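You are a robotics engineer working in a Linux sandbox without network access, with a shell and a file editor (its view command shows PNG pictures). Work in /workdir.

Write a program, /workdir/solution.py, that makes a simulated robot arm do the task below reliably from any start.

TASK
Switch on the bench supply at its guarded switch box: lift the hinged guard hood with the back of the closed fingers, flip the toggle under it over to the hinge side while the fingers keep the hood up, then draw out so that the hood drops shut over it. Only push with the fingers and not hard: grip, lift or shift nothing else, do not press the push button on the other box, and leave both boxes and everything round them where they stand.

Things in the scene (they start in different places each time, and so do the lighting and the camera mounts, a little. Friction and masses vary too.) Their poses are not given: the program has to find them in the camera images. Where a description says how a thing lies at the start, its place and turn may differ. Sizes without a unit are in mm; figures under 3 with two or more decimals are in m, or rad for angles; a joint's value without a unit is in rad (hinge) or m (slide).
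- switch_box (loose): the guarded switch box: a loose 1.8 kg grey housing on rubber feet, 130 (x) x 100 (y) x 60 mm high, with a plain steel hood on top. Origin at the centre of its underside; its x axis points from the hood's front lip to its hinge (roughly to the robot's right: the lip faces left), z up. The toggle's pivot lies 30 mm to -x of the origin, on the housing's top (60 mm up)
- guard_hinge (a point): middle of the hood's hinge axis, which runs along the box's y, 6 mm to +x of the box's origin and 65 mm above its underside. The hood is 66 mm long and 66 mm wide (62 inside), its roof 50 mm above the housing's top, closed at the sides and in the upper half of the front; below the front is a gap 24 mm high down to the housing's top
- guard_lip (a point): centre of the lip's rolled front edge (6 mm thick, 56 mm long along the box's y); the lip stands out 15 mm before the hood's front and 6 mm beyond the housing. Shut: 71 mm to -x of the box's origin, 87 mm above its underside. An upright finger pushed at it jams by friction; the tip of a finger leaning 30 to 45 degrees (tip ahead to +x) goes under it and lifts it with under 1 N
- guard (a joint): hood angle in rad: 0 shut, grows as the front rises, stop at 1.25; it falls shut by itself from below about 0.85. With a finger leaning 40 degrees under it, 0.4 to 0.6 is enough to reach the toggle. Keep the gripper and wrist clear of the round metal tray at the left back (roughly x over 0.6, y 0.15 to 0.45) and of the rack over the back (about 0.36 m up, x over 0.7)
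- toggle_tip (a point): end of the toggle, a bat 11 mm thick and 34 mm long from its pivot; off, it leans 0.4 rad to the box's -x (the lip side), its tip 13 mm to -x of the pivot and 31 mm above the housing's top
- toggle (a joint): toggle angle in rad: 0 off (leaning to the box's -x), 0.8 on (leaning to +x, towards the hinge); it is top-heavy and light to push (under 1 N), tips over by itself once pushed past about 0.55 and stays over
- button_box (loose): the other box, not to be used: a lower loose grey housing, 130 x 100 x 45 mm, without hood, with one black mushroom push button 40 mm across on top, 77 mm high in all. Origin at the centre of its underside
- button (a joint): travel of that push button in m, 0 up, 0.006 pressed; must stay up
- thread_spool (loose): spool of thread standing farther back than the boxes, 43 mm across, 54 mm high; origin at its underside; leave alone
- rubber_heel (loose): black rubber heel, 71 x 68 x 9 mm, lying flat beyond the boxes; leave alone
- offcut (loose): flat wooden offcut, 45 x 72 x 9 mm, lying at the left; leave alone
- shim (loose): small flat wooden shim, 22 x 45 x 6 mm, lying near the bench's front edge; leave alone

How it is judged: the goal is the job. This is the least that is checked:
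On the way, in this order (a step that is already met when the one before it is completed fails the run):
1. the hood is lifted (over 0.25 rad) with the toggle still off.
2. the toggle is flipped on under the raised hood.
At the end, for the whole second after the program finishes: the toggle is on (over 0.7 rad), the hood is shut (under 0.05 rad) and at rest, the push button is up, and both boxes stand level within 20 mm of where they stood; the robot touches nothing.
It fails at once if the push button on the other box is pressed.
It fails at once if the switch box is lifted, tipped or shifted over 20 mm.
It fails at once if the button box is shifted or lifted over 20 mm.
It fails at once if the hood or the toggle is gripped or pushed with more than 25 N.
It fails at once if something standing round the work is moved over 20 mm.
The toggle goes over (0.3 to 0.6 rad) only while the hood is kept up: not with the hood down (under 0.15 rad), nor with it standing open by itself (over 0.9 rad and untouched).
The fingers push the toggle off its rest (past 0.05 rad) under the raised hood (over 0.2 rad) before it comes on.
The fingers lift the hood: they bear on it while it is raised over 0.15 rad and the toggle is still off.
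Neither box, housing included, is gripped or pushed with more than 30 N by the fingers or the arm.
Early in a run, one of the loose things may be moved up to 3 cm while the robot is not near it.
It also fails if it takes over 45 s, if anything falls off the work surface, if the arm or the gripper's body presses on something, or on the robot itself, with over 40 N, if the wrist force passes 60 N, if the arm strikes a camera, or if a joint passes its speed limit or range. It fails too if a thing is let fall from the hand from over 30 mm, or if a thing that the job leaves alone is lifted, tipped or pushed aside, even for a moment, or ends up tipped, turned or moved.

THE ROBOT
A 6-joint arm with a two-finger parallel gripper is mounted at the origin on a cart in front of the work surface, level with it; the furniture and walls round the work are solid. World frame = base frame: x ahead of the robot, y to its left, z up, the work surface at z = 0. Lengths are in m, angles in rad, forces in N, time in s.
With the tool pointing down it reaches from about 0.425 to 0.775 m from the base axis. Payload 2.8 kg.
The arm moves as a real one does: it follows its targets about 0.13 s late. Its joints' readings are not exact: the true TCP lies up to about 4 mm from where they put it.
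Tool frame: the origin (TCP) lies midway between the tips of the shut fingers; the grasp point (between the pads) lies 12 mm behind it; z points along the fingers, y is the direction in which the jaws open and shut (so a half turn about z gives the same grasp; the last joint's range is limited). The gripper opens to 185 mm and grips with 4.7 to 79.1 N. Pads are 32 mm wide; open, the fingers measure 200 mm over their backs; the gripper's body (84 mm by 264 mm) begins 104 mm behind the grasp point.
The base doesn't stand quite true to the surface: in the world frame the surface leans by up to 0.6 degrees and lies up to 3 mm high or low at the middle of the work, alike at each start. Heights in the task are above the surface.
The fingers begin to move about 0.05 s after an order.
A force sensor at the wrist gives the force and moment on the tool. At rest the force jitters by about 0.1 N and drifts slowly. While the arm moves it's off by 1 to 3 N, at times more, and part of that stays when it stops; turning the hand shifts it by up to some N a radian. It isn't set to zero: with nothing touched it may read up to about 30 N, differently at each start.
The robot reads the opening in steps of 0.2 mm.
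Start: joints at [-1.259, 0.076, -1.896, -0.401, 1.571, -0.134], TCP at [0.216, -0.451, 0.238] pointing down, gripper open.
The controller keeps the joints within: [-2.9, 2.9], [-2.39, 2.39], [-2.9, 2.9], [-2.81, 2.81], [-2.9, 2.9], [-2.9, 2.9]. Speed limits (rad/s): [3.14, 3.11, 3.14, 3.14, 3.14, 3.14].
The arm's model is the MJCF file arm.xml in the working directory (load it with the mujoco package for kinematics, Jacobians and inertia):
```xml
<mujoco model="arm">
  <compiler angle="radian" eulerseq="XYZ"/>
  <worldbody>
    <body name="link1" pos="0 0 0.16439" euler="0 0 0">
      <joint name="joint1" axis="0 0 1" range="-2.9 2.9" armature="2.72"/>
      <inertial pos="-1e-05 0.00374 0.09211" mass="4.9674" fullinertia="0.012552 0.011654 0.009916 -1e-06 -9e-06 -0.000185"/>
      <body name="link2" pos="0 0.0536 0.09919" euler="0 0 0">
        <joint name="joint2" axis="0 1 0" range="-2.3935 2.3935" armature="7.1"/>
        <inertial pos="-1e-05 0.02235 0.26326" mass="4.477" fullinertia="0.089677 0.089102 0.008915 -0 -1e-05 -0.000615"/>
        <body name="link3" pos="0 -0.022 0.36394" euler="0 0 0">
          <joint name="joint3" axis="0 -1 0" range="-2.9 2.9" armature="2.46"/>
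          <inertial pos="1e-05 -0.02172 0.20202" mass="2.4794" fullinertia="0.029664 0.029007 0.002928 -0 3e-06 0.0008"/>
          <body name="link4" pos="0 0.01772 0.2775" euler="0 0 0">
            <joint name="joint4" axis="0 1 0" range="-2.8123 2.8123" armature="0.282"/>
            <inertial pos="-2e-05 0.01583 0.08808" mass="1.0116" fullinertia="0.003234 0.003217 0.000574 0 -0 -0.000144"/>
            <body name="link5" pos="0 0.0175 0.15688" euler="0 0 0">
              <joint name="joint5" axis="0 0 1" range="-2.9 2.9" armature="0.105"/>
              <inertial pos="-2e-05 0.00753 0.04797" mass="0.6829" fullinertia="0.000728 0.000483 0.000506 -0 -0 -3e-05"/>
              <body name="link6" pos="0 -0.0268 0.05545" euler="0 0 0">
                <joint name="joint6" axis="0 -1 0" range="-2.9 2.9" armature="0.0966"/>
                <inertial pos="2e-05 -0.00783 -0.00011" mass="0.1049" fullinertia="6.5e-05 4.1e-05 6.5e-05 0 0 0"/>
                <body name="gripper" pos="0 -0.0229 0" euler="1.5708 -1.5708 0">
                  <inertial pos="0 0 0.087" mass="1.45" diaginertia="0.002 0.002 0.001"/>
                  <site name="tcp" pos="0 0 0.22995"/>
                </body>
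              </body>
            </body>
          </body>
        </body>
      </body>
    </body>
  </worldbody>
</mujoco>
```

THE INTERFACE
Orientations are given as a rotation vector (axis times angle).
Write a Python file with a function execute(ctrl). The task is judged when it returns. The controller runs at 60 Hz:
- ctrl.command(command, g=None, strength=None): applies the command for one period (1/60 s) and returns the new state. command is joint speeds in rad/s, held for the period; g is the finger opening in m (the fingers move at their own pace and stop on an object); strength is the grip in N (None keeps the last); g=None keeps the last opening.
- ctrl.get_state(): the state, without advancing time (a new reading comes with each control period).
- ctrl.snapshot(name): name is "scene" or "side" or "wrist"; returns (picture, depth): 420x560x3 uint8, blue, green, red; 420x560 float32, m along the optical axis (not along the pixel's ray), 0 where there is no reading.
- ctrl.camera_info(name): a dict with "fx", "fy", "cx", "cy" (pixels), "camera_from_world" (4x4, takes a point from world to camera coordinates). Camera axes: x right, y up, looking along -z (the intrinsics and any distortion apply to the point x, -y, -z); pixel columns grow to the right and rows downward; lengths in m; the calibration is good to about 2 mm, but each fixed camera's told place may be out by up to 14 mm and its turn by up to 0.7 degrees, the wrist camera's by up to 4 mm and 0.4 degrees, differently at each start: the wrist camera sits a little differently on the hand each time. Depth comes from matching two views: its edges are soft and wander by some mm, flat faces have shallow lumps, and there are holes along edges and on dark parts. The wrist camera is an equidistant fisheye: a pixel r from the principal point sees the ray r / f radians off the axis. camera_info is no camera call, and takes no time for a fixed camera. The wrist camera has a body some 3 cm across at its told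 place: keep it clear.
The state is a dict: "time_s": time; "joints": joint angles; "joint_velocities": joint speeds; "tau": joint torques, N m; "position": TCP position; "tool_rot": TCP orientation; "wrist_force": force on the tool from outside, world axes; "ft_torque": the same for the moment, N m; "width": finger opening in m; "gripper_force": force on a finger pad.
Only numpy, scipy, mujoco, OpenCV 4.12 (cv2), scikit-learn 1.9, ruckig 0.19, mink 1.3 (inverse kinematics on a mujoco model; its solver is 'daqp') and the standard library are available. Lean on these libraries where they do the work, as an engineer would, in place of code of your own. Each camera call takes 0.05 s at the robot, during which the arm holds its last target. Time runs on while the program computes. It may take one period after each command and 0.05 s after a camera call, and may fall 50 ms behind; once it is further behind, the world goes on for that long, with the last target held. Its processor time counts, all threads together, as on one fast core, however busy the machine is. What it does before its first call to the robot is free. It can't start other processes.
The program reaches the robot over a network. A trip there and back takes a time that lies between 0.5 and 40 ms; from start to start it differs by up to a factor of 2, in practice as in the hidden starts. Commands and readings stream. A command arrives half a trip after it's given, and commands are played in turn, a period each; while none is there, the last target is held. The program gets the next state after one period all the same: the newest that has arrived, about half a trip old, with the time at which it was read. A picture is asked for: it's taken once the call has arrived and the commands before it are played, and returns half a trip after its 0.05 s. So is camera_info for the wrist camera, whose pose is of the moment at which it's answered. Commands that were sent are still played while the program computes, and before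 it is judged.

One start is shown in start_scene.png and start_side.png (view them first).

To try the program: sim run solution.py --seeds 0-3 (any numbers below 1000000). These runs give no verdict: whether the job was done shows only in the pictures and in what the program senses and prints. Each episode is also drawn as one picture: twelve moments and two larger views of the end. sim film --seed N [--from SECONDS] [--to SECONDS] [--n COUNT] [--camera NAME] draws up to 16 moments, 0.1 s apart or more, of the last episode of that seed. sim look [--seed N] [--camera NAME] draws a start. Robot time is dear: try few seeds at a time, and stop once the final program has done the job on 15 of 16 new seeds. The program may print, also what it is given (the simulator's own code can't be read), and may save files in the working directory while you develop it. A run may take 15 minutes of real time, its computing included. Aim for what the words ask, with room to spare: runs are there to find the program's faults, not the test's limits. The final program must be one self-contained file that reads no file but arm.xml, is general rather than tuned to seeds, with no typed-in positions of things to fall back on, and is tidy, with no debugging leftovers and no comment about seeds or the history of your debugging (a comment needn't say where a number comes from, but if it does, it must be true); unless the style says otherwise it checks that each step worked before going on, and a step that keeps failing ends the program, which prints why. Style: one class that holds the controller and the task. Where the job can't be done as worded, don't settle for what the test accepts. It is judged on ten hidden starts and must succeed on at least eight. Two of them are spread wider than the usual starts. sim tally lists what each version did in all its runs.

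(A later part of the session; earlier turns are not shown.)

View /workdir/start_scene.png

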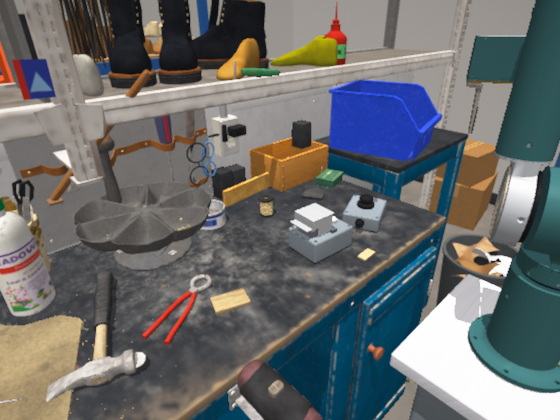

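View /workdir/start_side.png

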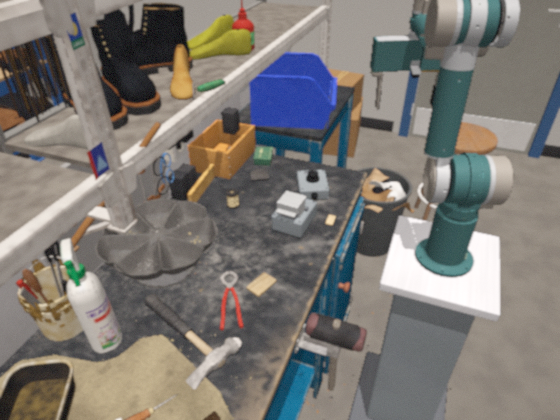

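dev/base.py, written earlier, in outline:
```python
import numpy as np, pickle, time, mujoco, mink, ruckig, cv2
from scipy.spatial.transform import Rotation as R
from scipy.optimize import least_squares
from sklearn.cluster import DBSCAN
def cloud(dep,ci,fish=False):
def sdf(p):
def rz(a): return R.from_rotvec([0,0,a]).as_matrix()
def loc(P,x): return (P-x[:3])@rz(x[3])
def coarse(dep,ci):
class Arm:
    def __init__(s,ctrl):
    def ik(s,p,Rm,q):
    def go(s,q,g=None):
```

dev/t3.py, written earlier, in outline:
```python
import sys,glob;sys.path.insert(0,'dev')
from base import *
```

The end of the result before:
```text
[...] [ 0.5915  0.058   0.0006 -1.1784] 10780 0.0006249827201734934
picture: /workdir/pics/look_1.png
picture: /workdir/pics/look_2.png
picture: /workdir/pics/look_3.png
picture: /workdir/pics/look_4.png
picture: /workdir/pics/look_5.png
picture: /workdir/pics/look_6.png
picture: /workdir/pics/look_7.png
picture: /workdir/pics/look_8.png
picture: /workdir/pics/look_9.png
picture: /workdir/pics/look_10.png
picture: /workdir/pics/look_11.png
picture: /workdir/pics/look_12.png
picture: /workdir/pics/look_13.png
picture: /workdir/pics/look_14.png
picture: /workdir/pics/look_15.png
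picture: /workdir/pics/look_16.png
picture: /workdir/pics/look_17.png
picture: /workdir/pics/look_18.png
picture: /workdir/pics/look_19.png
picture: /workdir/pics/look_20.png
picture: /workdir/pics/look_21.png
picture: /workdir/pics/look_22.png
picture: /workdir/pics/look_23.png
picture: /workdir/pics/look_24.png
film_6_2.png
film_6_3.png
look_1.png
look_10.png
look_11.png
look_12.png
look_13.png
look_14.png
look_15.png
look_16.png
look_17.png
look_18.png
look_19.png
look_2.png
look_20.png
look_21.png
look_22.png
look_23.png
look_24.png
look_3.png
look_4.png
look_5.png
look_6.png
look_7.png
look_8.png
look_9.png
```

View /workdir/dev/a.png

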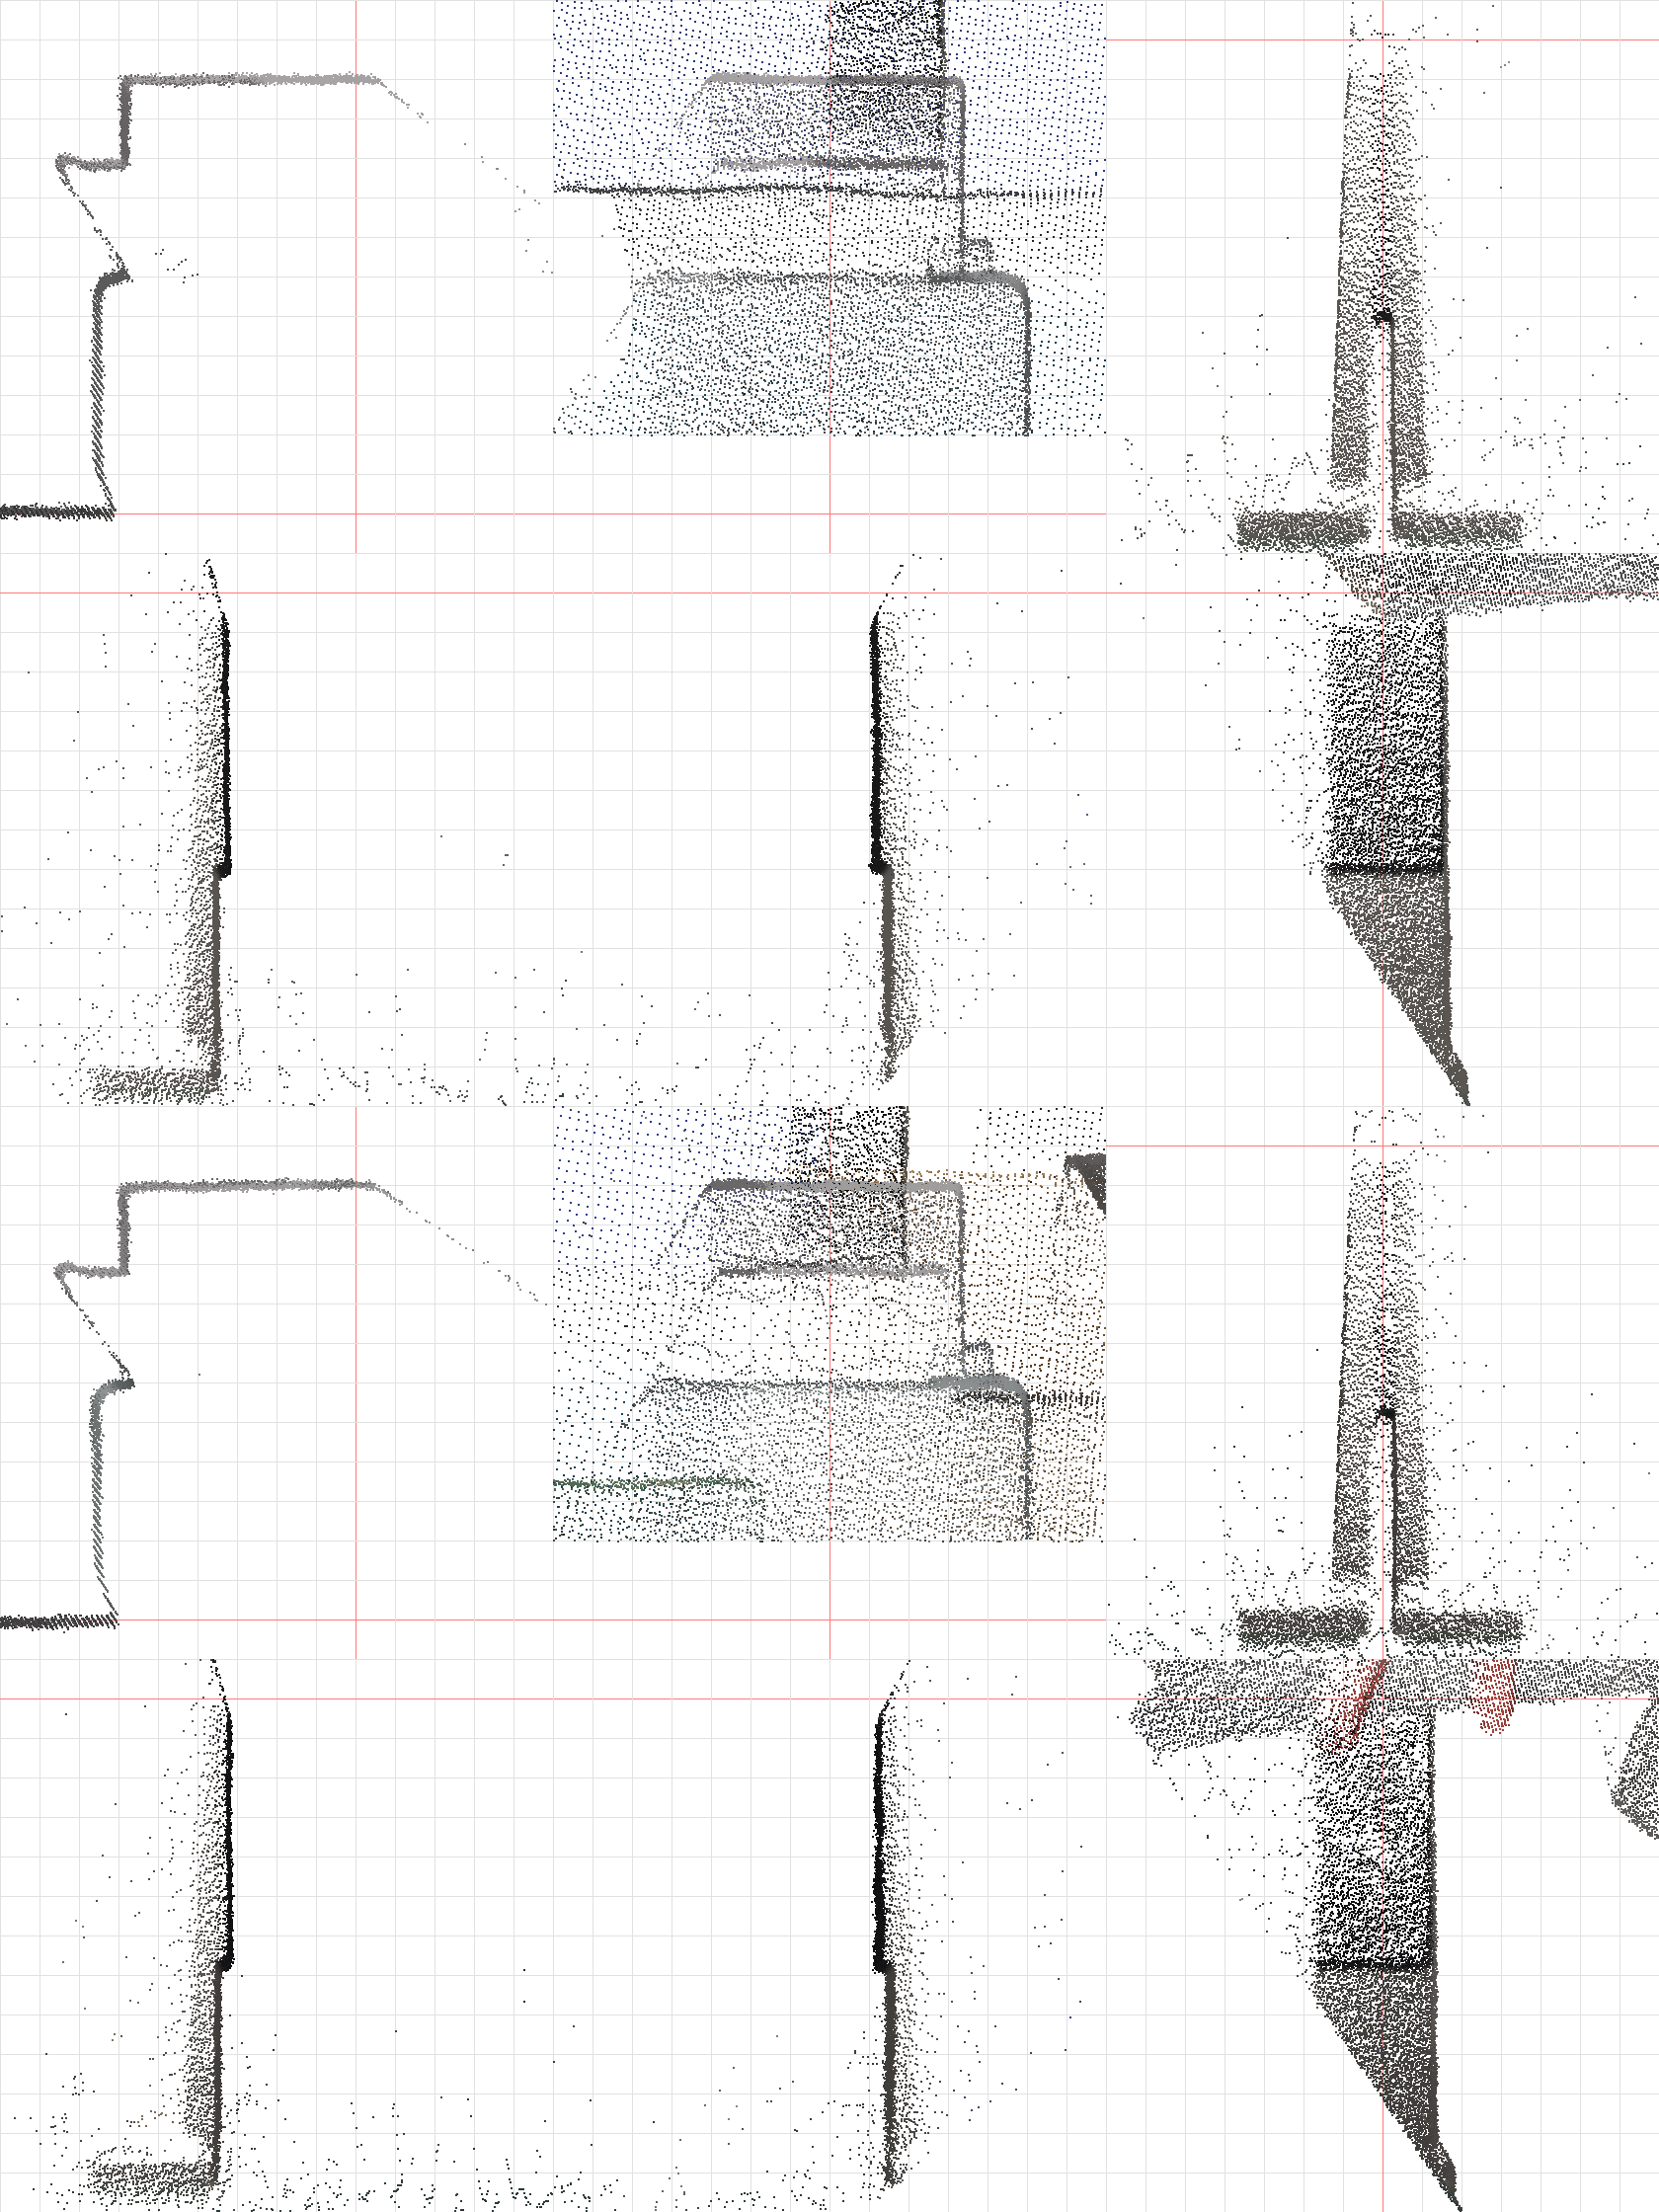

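```bash
cd /workdir; cat > dev/t4.py <<'E'
import sys,glob;sys.path.insert(0,'dev')
from base import *
np.set_printoptions(precision=4,suppress=True)
ims=[cv2.imread('pics/look_%d.png'%i) for i in range(1,25)];print(ims[0].shape)
h=ims[0].shape[0]/420
ims=[cv2.resize(i[int(140*h):int(320*h),int(170*h):int(390*h)],(330,270),interpolation=cv2.INTER_CUBIC) for i in ims]
cv2.imwrite('dev/a.png',np.vstack([np.hstack(ims[k:k+6]) for k in range(0,24,6)]))
o=[]
for f in sorted(glob.glob('dev/c2_*.pkl'))+sorted(glob.glob('dev/cap_*.pkl')):
    d=pickle.load(open(f,'rb'))
    if 'c2' in f: n,(im,dep),ci,s=d[1][2]
    else: (im,dep),ci=d['wrist'];s=d['state']
    Rm=R.from_rotvec(s['tool_rot']).as_matrix()
    P=cloud(dep,ci,True)[dep>0];T=(P-s['position'])@Rm*1e3;w=s['width']*500
    res=[]
    for sg in (-1,1):
        y=sg*T[:,1]-w
        k=(abs(y)<5)&(abs(T[:,0])<9)&(T[:,2]>-60)&(T[:,2]<-10);y0=np.median(y[k])
        k=(y-y0>2)&(y-y0<7)&(abs(T[:,0]-16)<7)&(T[:,2]>-60)&(T[:,2]<-10);x0=np.median(T[k,0])
        k=(y-y0>.8)&(y-y0<2.2)&(abs(T[:,0]-x0+16)<11)&(T[:,2]>-78)&(T[:,2]<-60);z0=np.median(T[k,2]) 
        k2=(abs(y-y0)<1.5)&(abs(T[:,0]-x0+16)<11)&(T[:,2]>-90)&(T[:,2]<-40)
        res+=[x0,y0,z0,np.percentile(T[k2,2],3),k.sum()]
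    print(np.round(res,1))
    # overlay pad outline
    off=np.array([(res[0]+res[5])/2-16,(res[6]-res[1])/2,0]);z0=(res[2]+res[7])/2
    big=cv2.resize(im,None,fx=5,fy=5,interpolation=cv2.INTER_CUBIC);big=cv2.convertScaleAbs(big,alpha=2)
    for sg in (-1,1):
      for xx in (-16,16):
        for zz in (z0,z0+66,z0+70,z0+74):
            p=(np.array([xx,sg*w,zz])+off)/1e3@Rm.T+s['position'];c=ci['camera_from_world'][:3]@np.r_[p,1];c=c*[1,-1,-1]
            r=np.hypot(c[0],c[1]);uv=np.arctan2(r,c[2])*c[:2]/r*ci['fx']+[ci['cx'],ci['cy']]
            cv2.circle(big,tuple(((uv+.5)*5).astype(int).tolist()),2,(0,0,255),-1)
    o.append(np.hstack([big[1100:1650,650:1000],big[1100:1650,2120:2500]]))
cv2.imwrite('dev/b.png',np.vstack([np.hstack(o[:2]),np.hstack(o[2:4])]))
E
python3 dev/t4.py
```

View /workdir/dev/a.png

View /workdir/dev/b.png

```text
(420, 560, 3)
[ 15.7   0.5 -70.5 -70.7 120.   15.9  -0.6 -69.8 -70.  134. ]
[ 12.7  -0.3 -66.9 -67.5 110.   12.3   0.1 -68.2 -68.3 151. ]
[ 15.8   0.5 -70.7 -70.7 122.   16.1  -0.6 -69.8 -70.1 124. ]
[ 13.3  -0.9 -70.7 -70.8 128.   13.9  -0.2 -69.4 -69.7 105. ]
[ 13.9   3.1 -69.1 -69.4 131.   14.2  -3.3 -68.9 -69.3 137. ]
[ 12.9  -0.2 -67.3 -67.6 101.   12.3   0.1 -68.  -68.7 149. ]
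```

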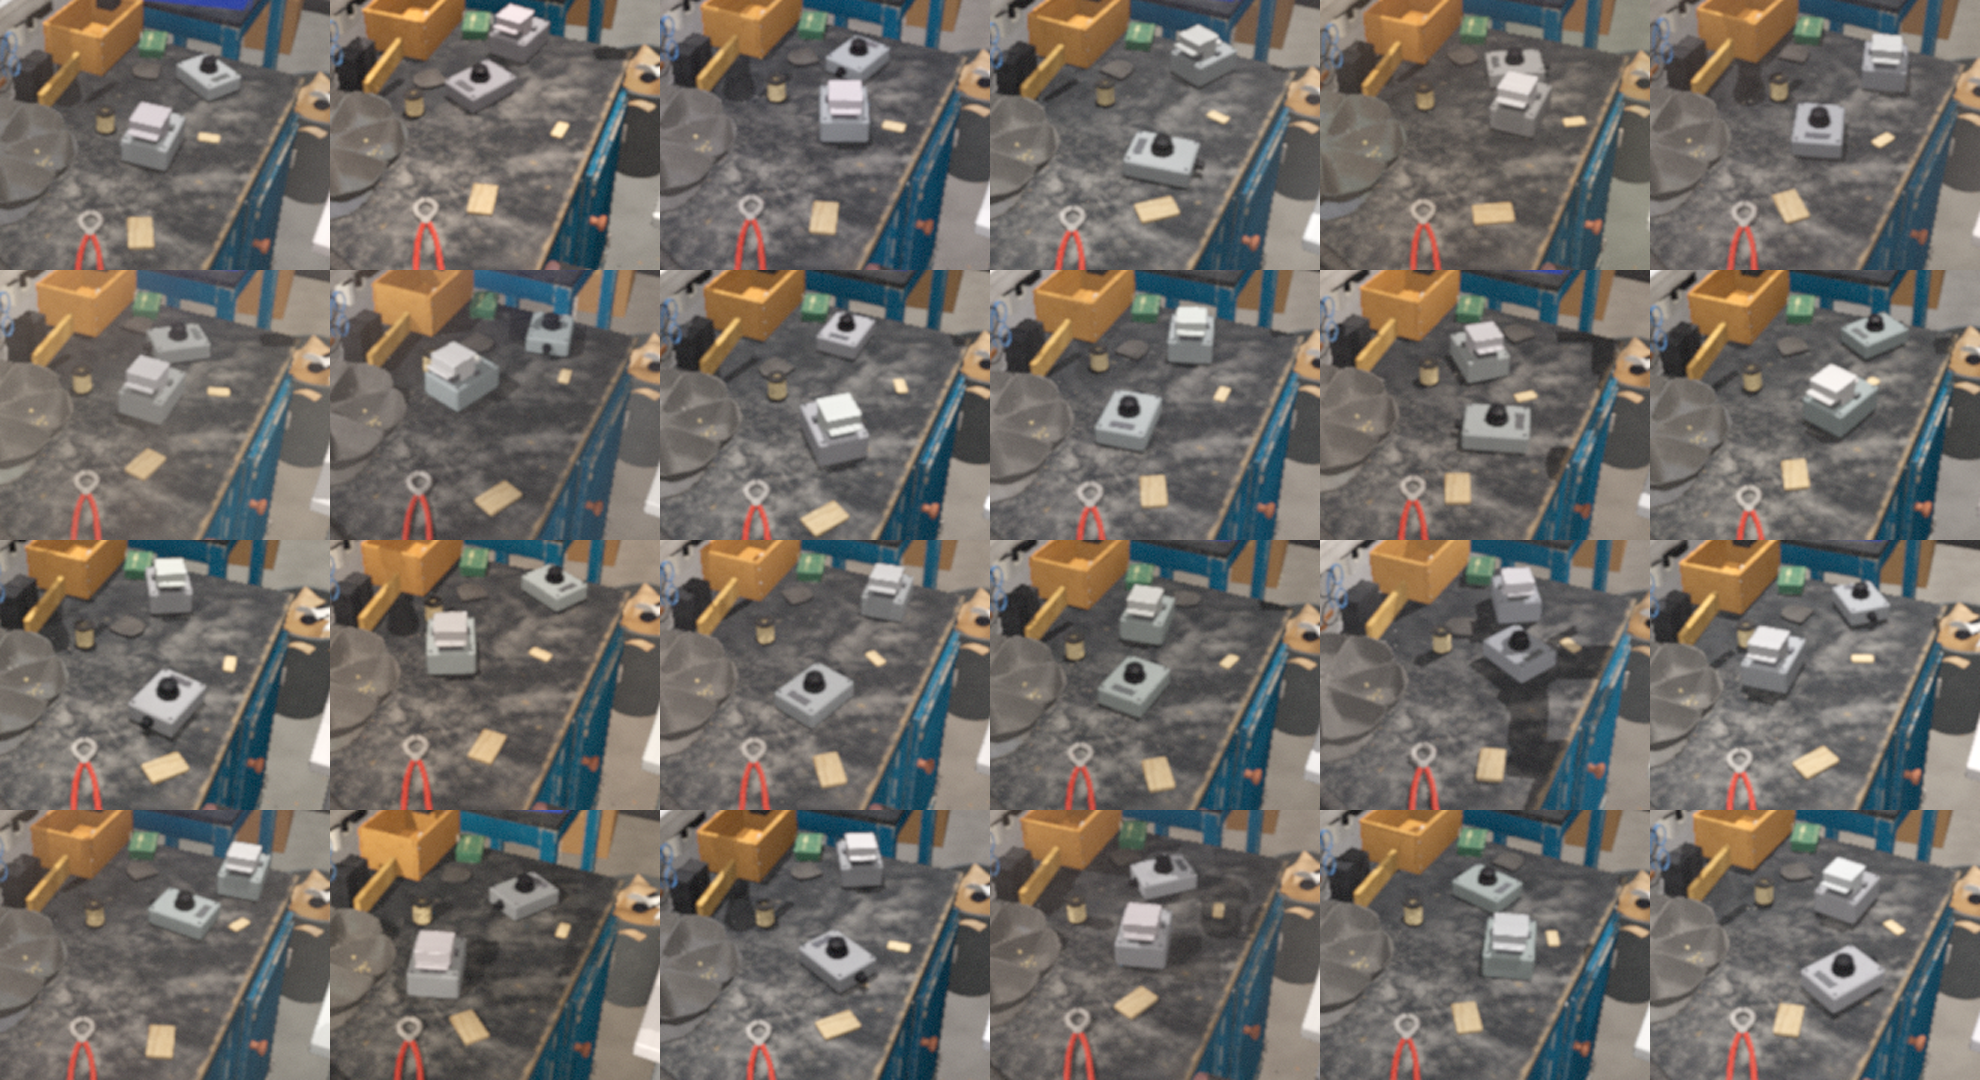

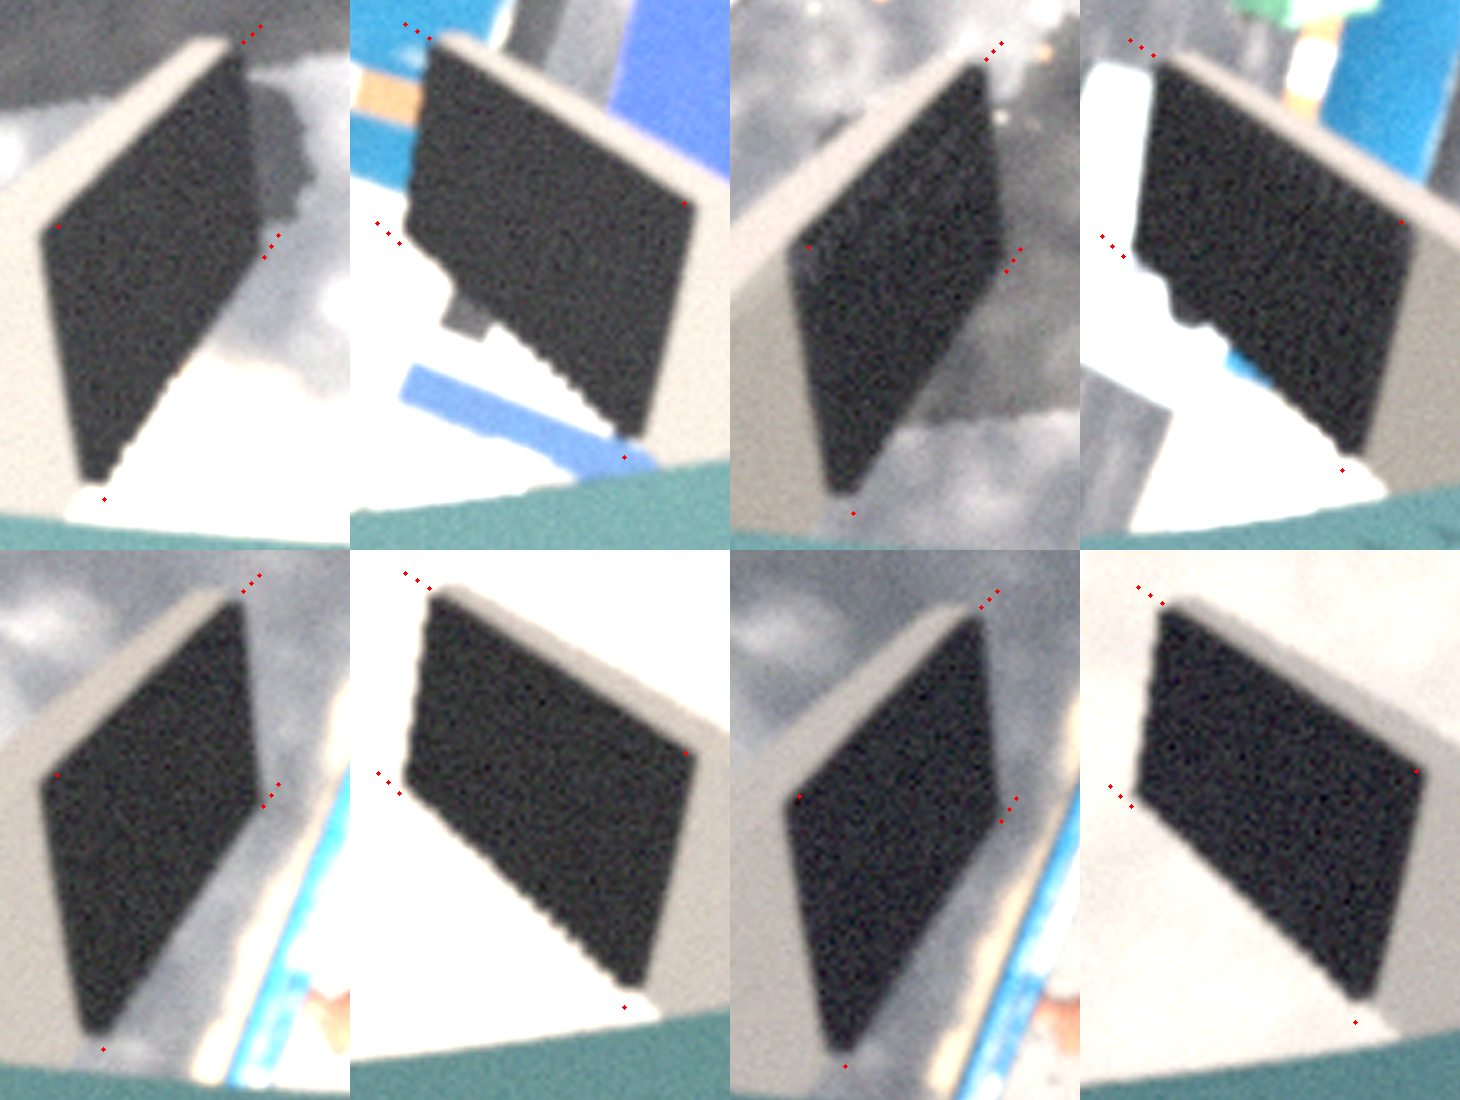

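```bash
cd /workdir; cat > dev/t5.py <<'E'
import sys,glob;sys.path.insert(0,'dev')
from base import *
from t3 import plot
a=Arm(None);S=[]
for f in sorted(glob.glob('dev/c2_*.pkl')):
    x,log=pickle.load(open(f,'rb'))
    for i in (0,5,6):
        n,(im,dep),ci,s=log[i];S.append((cloud(dep,ci)[dep>0],im[dep>0],s['joints']))
d=pickle.load(open(sorted(glob.glob('dev/cap_*.pkl'))[0],'rb'));(im,dep),ci=d['side'];S.append((cloud(dep,ci)[dep>0],im[dep>0],d['state']['joints']))
ims=[]
for b in (1,2,3,4,5,7):
    A=[];C=[]
    for P,c,q in S:
        a.cfg.update(q);D=a.cfg.data;L=(P-D.xpos[b])@D.xmat[b].reshape(3,3)
        k=(abs(L[:,0])<.085)&(abs(L[:,1])<.16);A.append(L[k]);C.append(c[k])
    A=np.vstack(A);C=np.vstack(C)
    ims.append(np.vstack([plot(A[:,[1,2]],C,-150,-120,1.5,800)[:,:400],plot(A[:,[0,2]],C,-130,-120,1.5,800)[:,:400]]))
cv2.imwrite('dev/a.png',np.hstack(ims))
P=np.vstack([s[0] for s in S[:1]+S[-1:]]);C=np.vstack([s[1] for s in S[:1]+S[-1:]])
k=(abs(P[:,1])<.42);k2=(P[:,0]>.3)&(P[:,0]<.72)
cv2.imwrite('dev/b.png',np.hstack([plot(P[k][:,[0,2]],C[k],200,-100,1.2,900),plot(P[k2][:,[1,2]],C[k2],-750,-100,.6,900)]))
x,log=pickle.load(open('dev/c2_589.pkl','rb'));n,(im,dep),ci,s=log[1];P=cloud(dep,ci,True)[dep>0]
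k=(P[:,0]>.55)&(P[:,1]>.16)&(P[:,2]>.06)&(P[:,0]<.75)&(P[:,1]<.45)&(P[:,2]<.2);T=P[k];print(np.percentile(T,[0.1,90,99.9],axis=0))
E
python3 dev/t5.py
```

View /workdir/dev/a.png

View /workdir/dev/b.png

```text
[[0.5737 0.1604 0.0696]
 [0.7189 0.3888 0.113 ]
 [0.749  0.4417 0.1182]]
```

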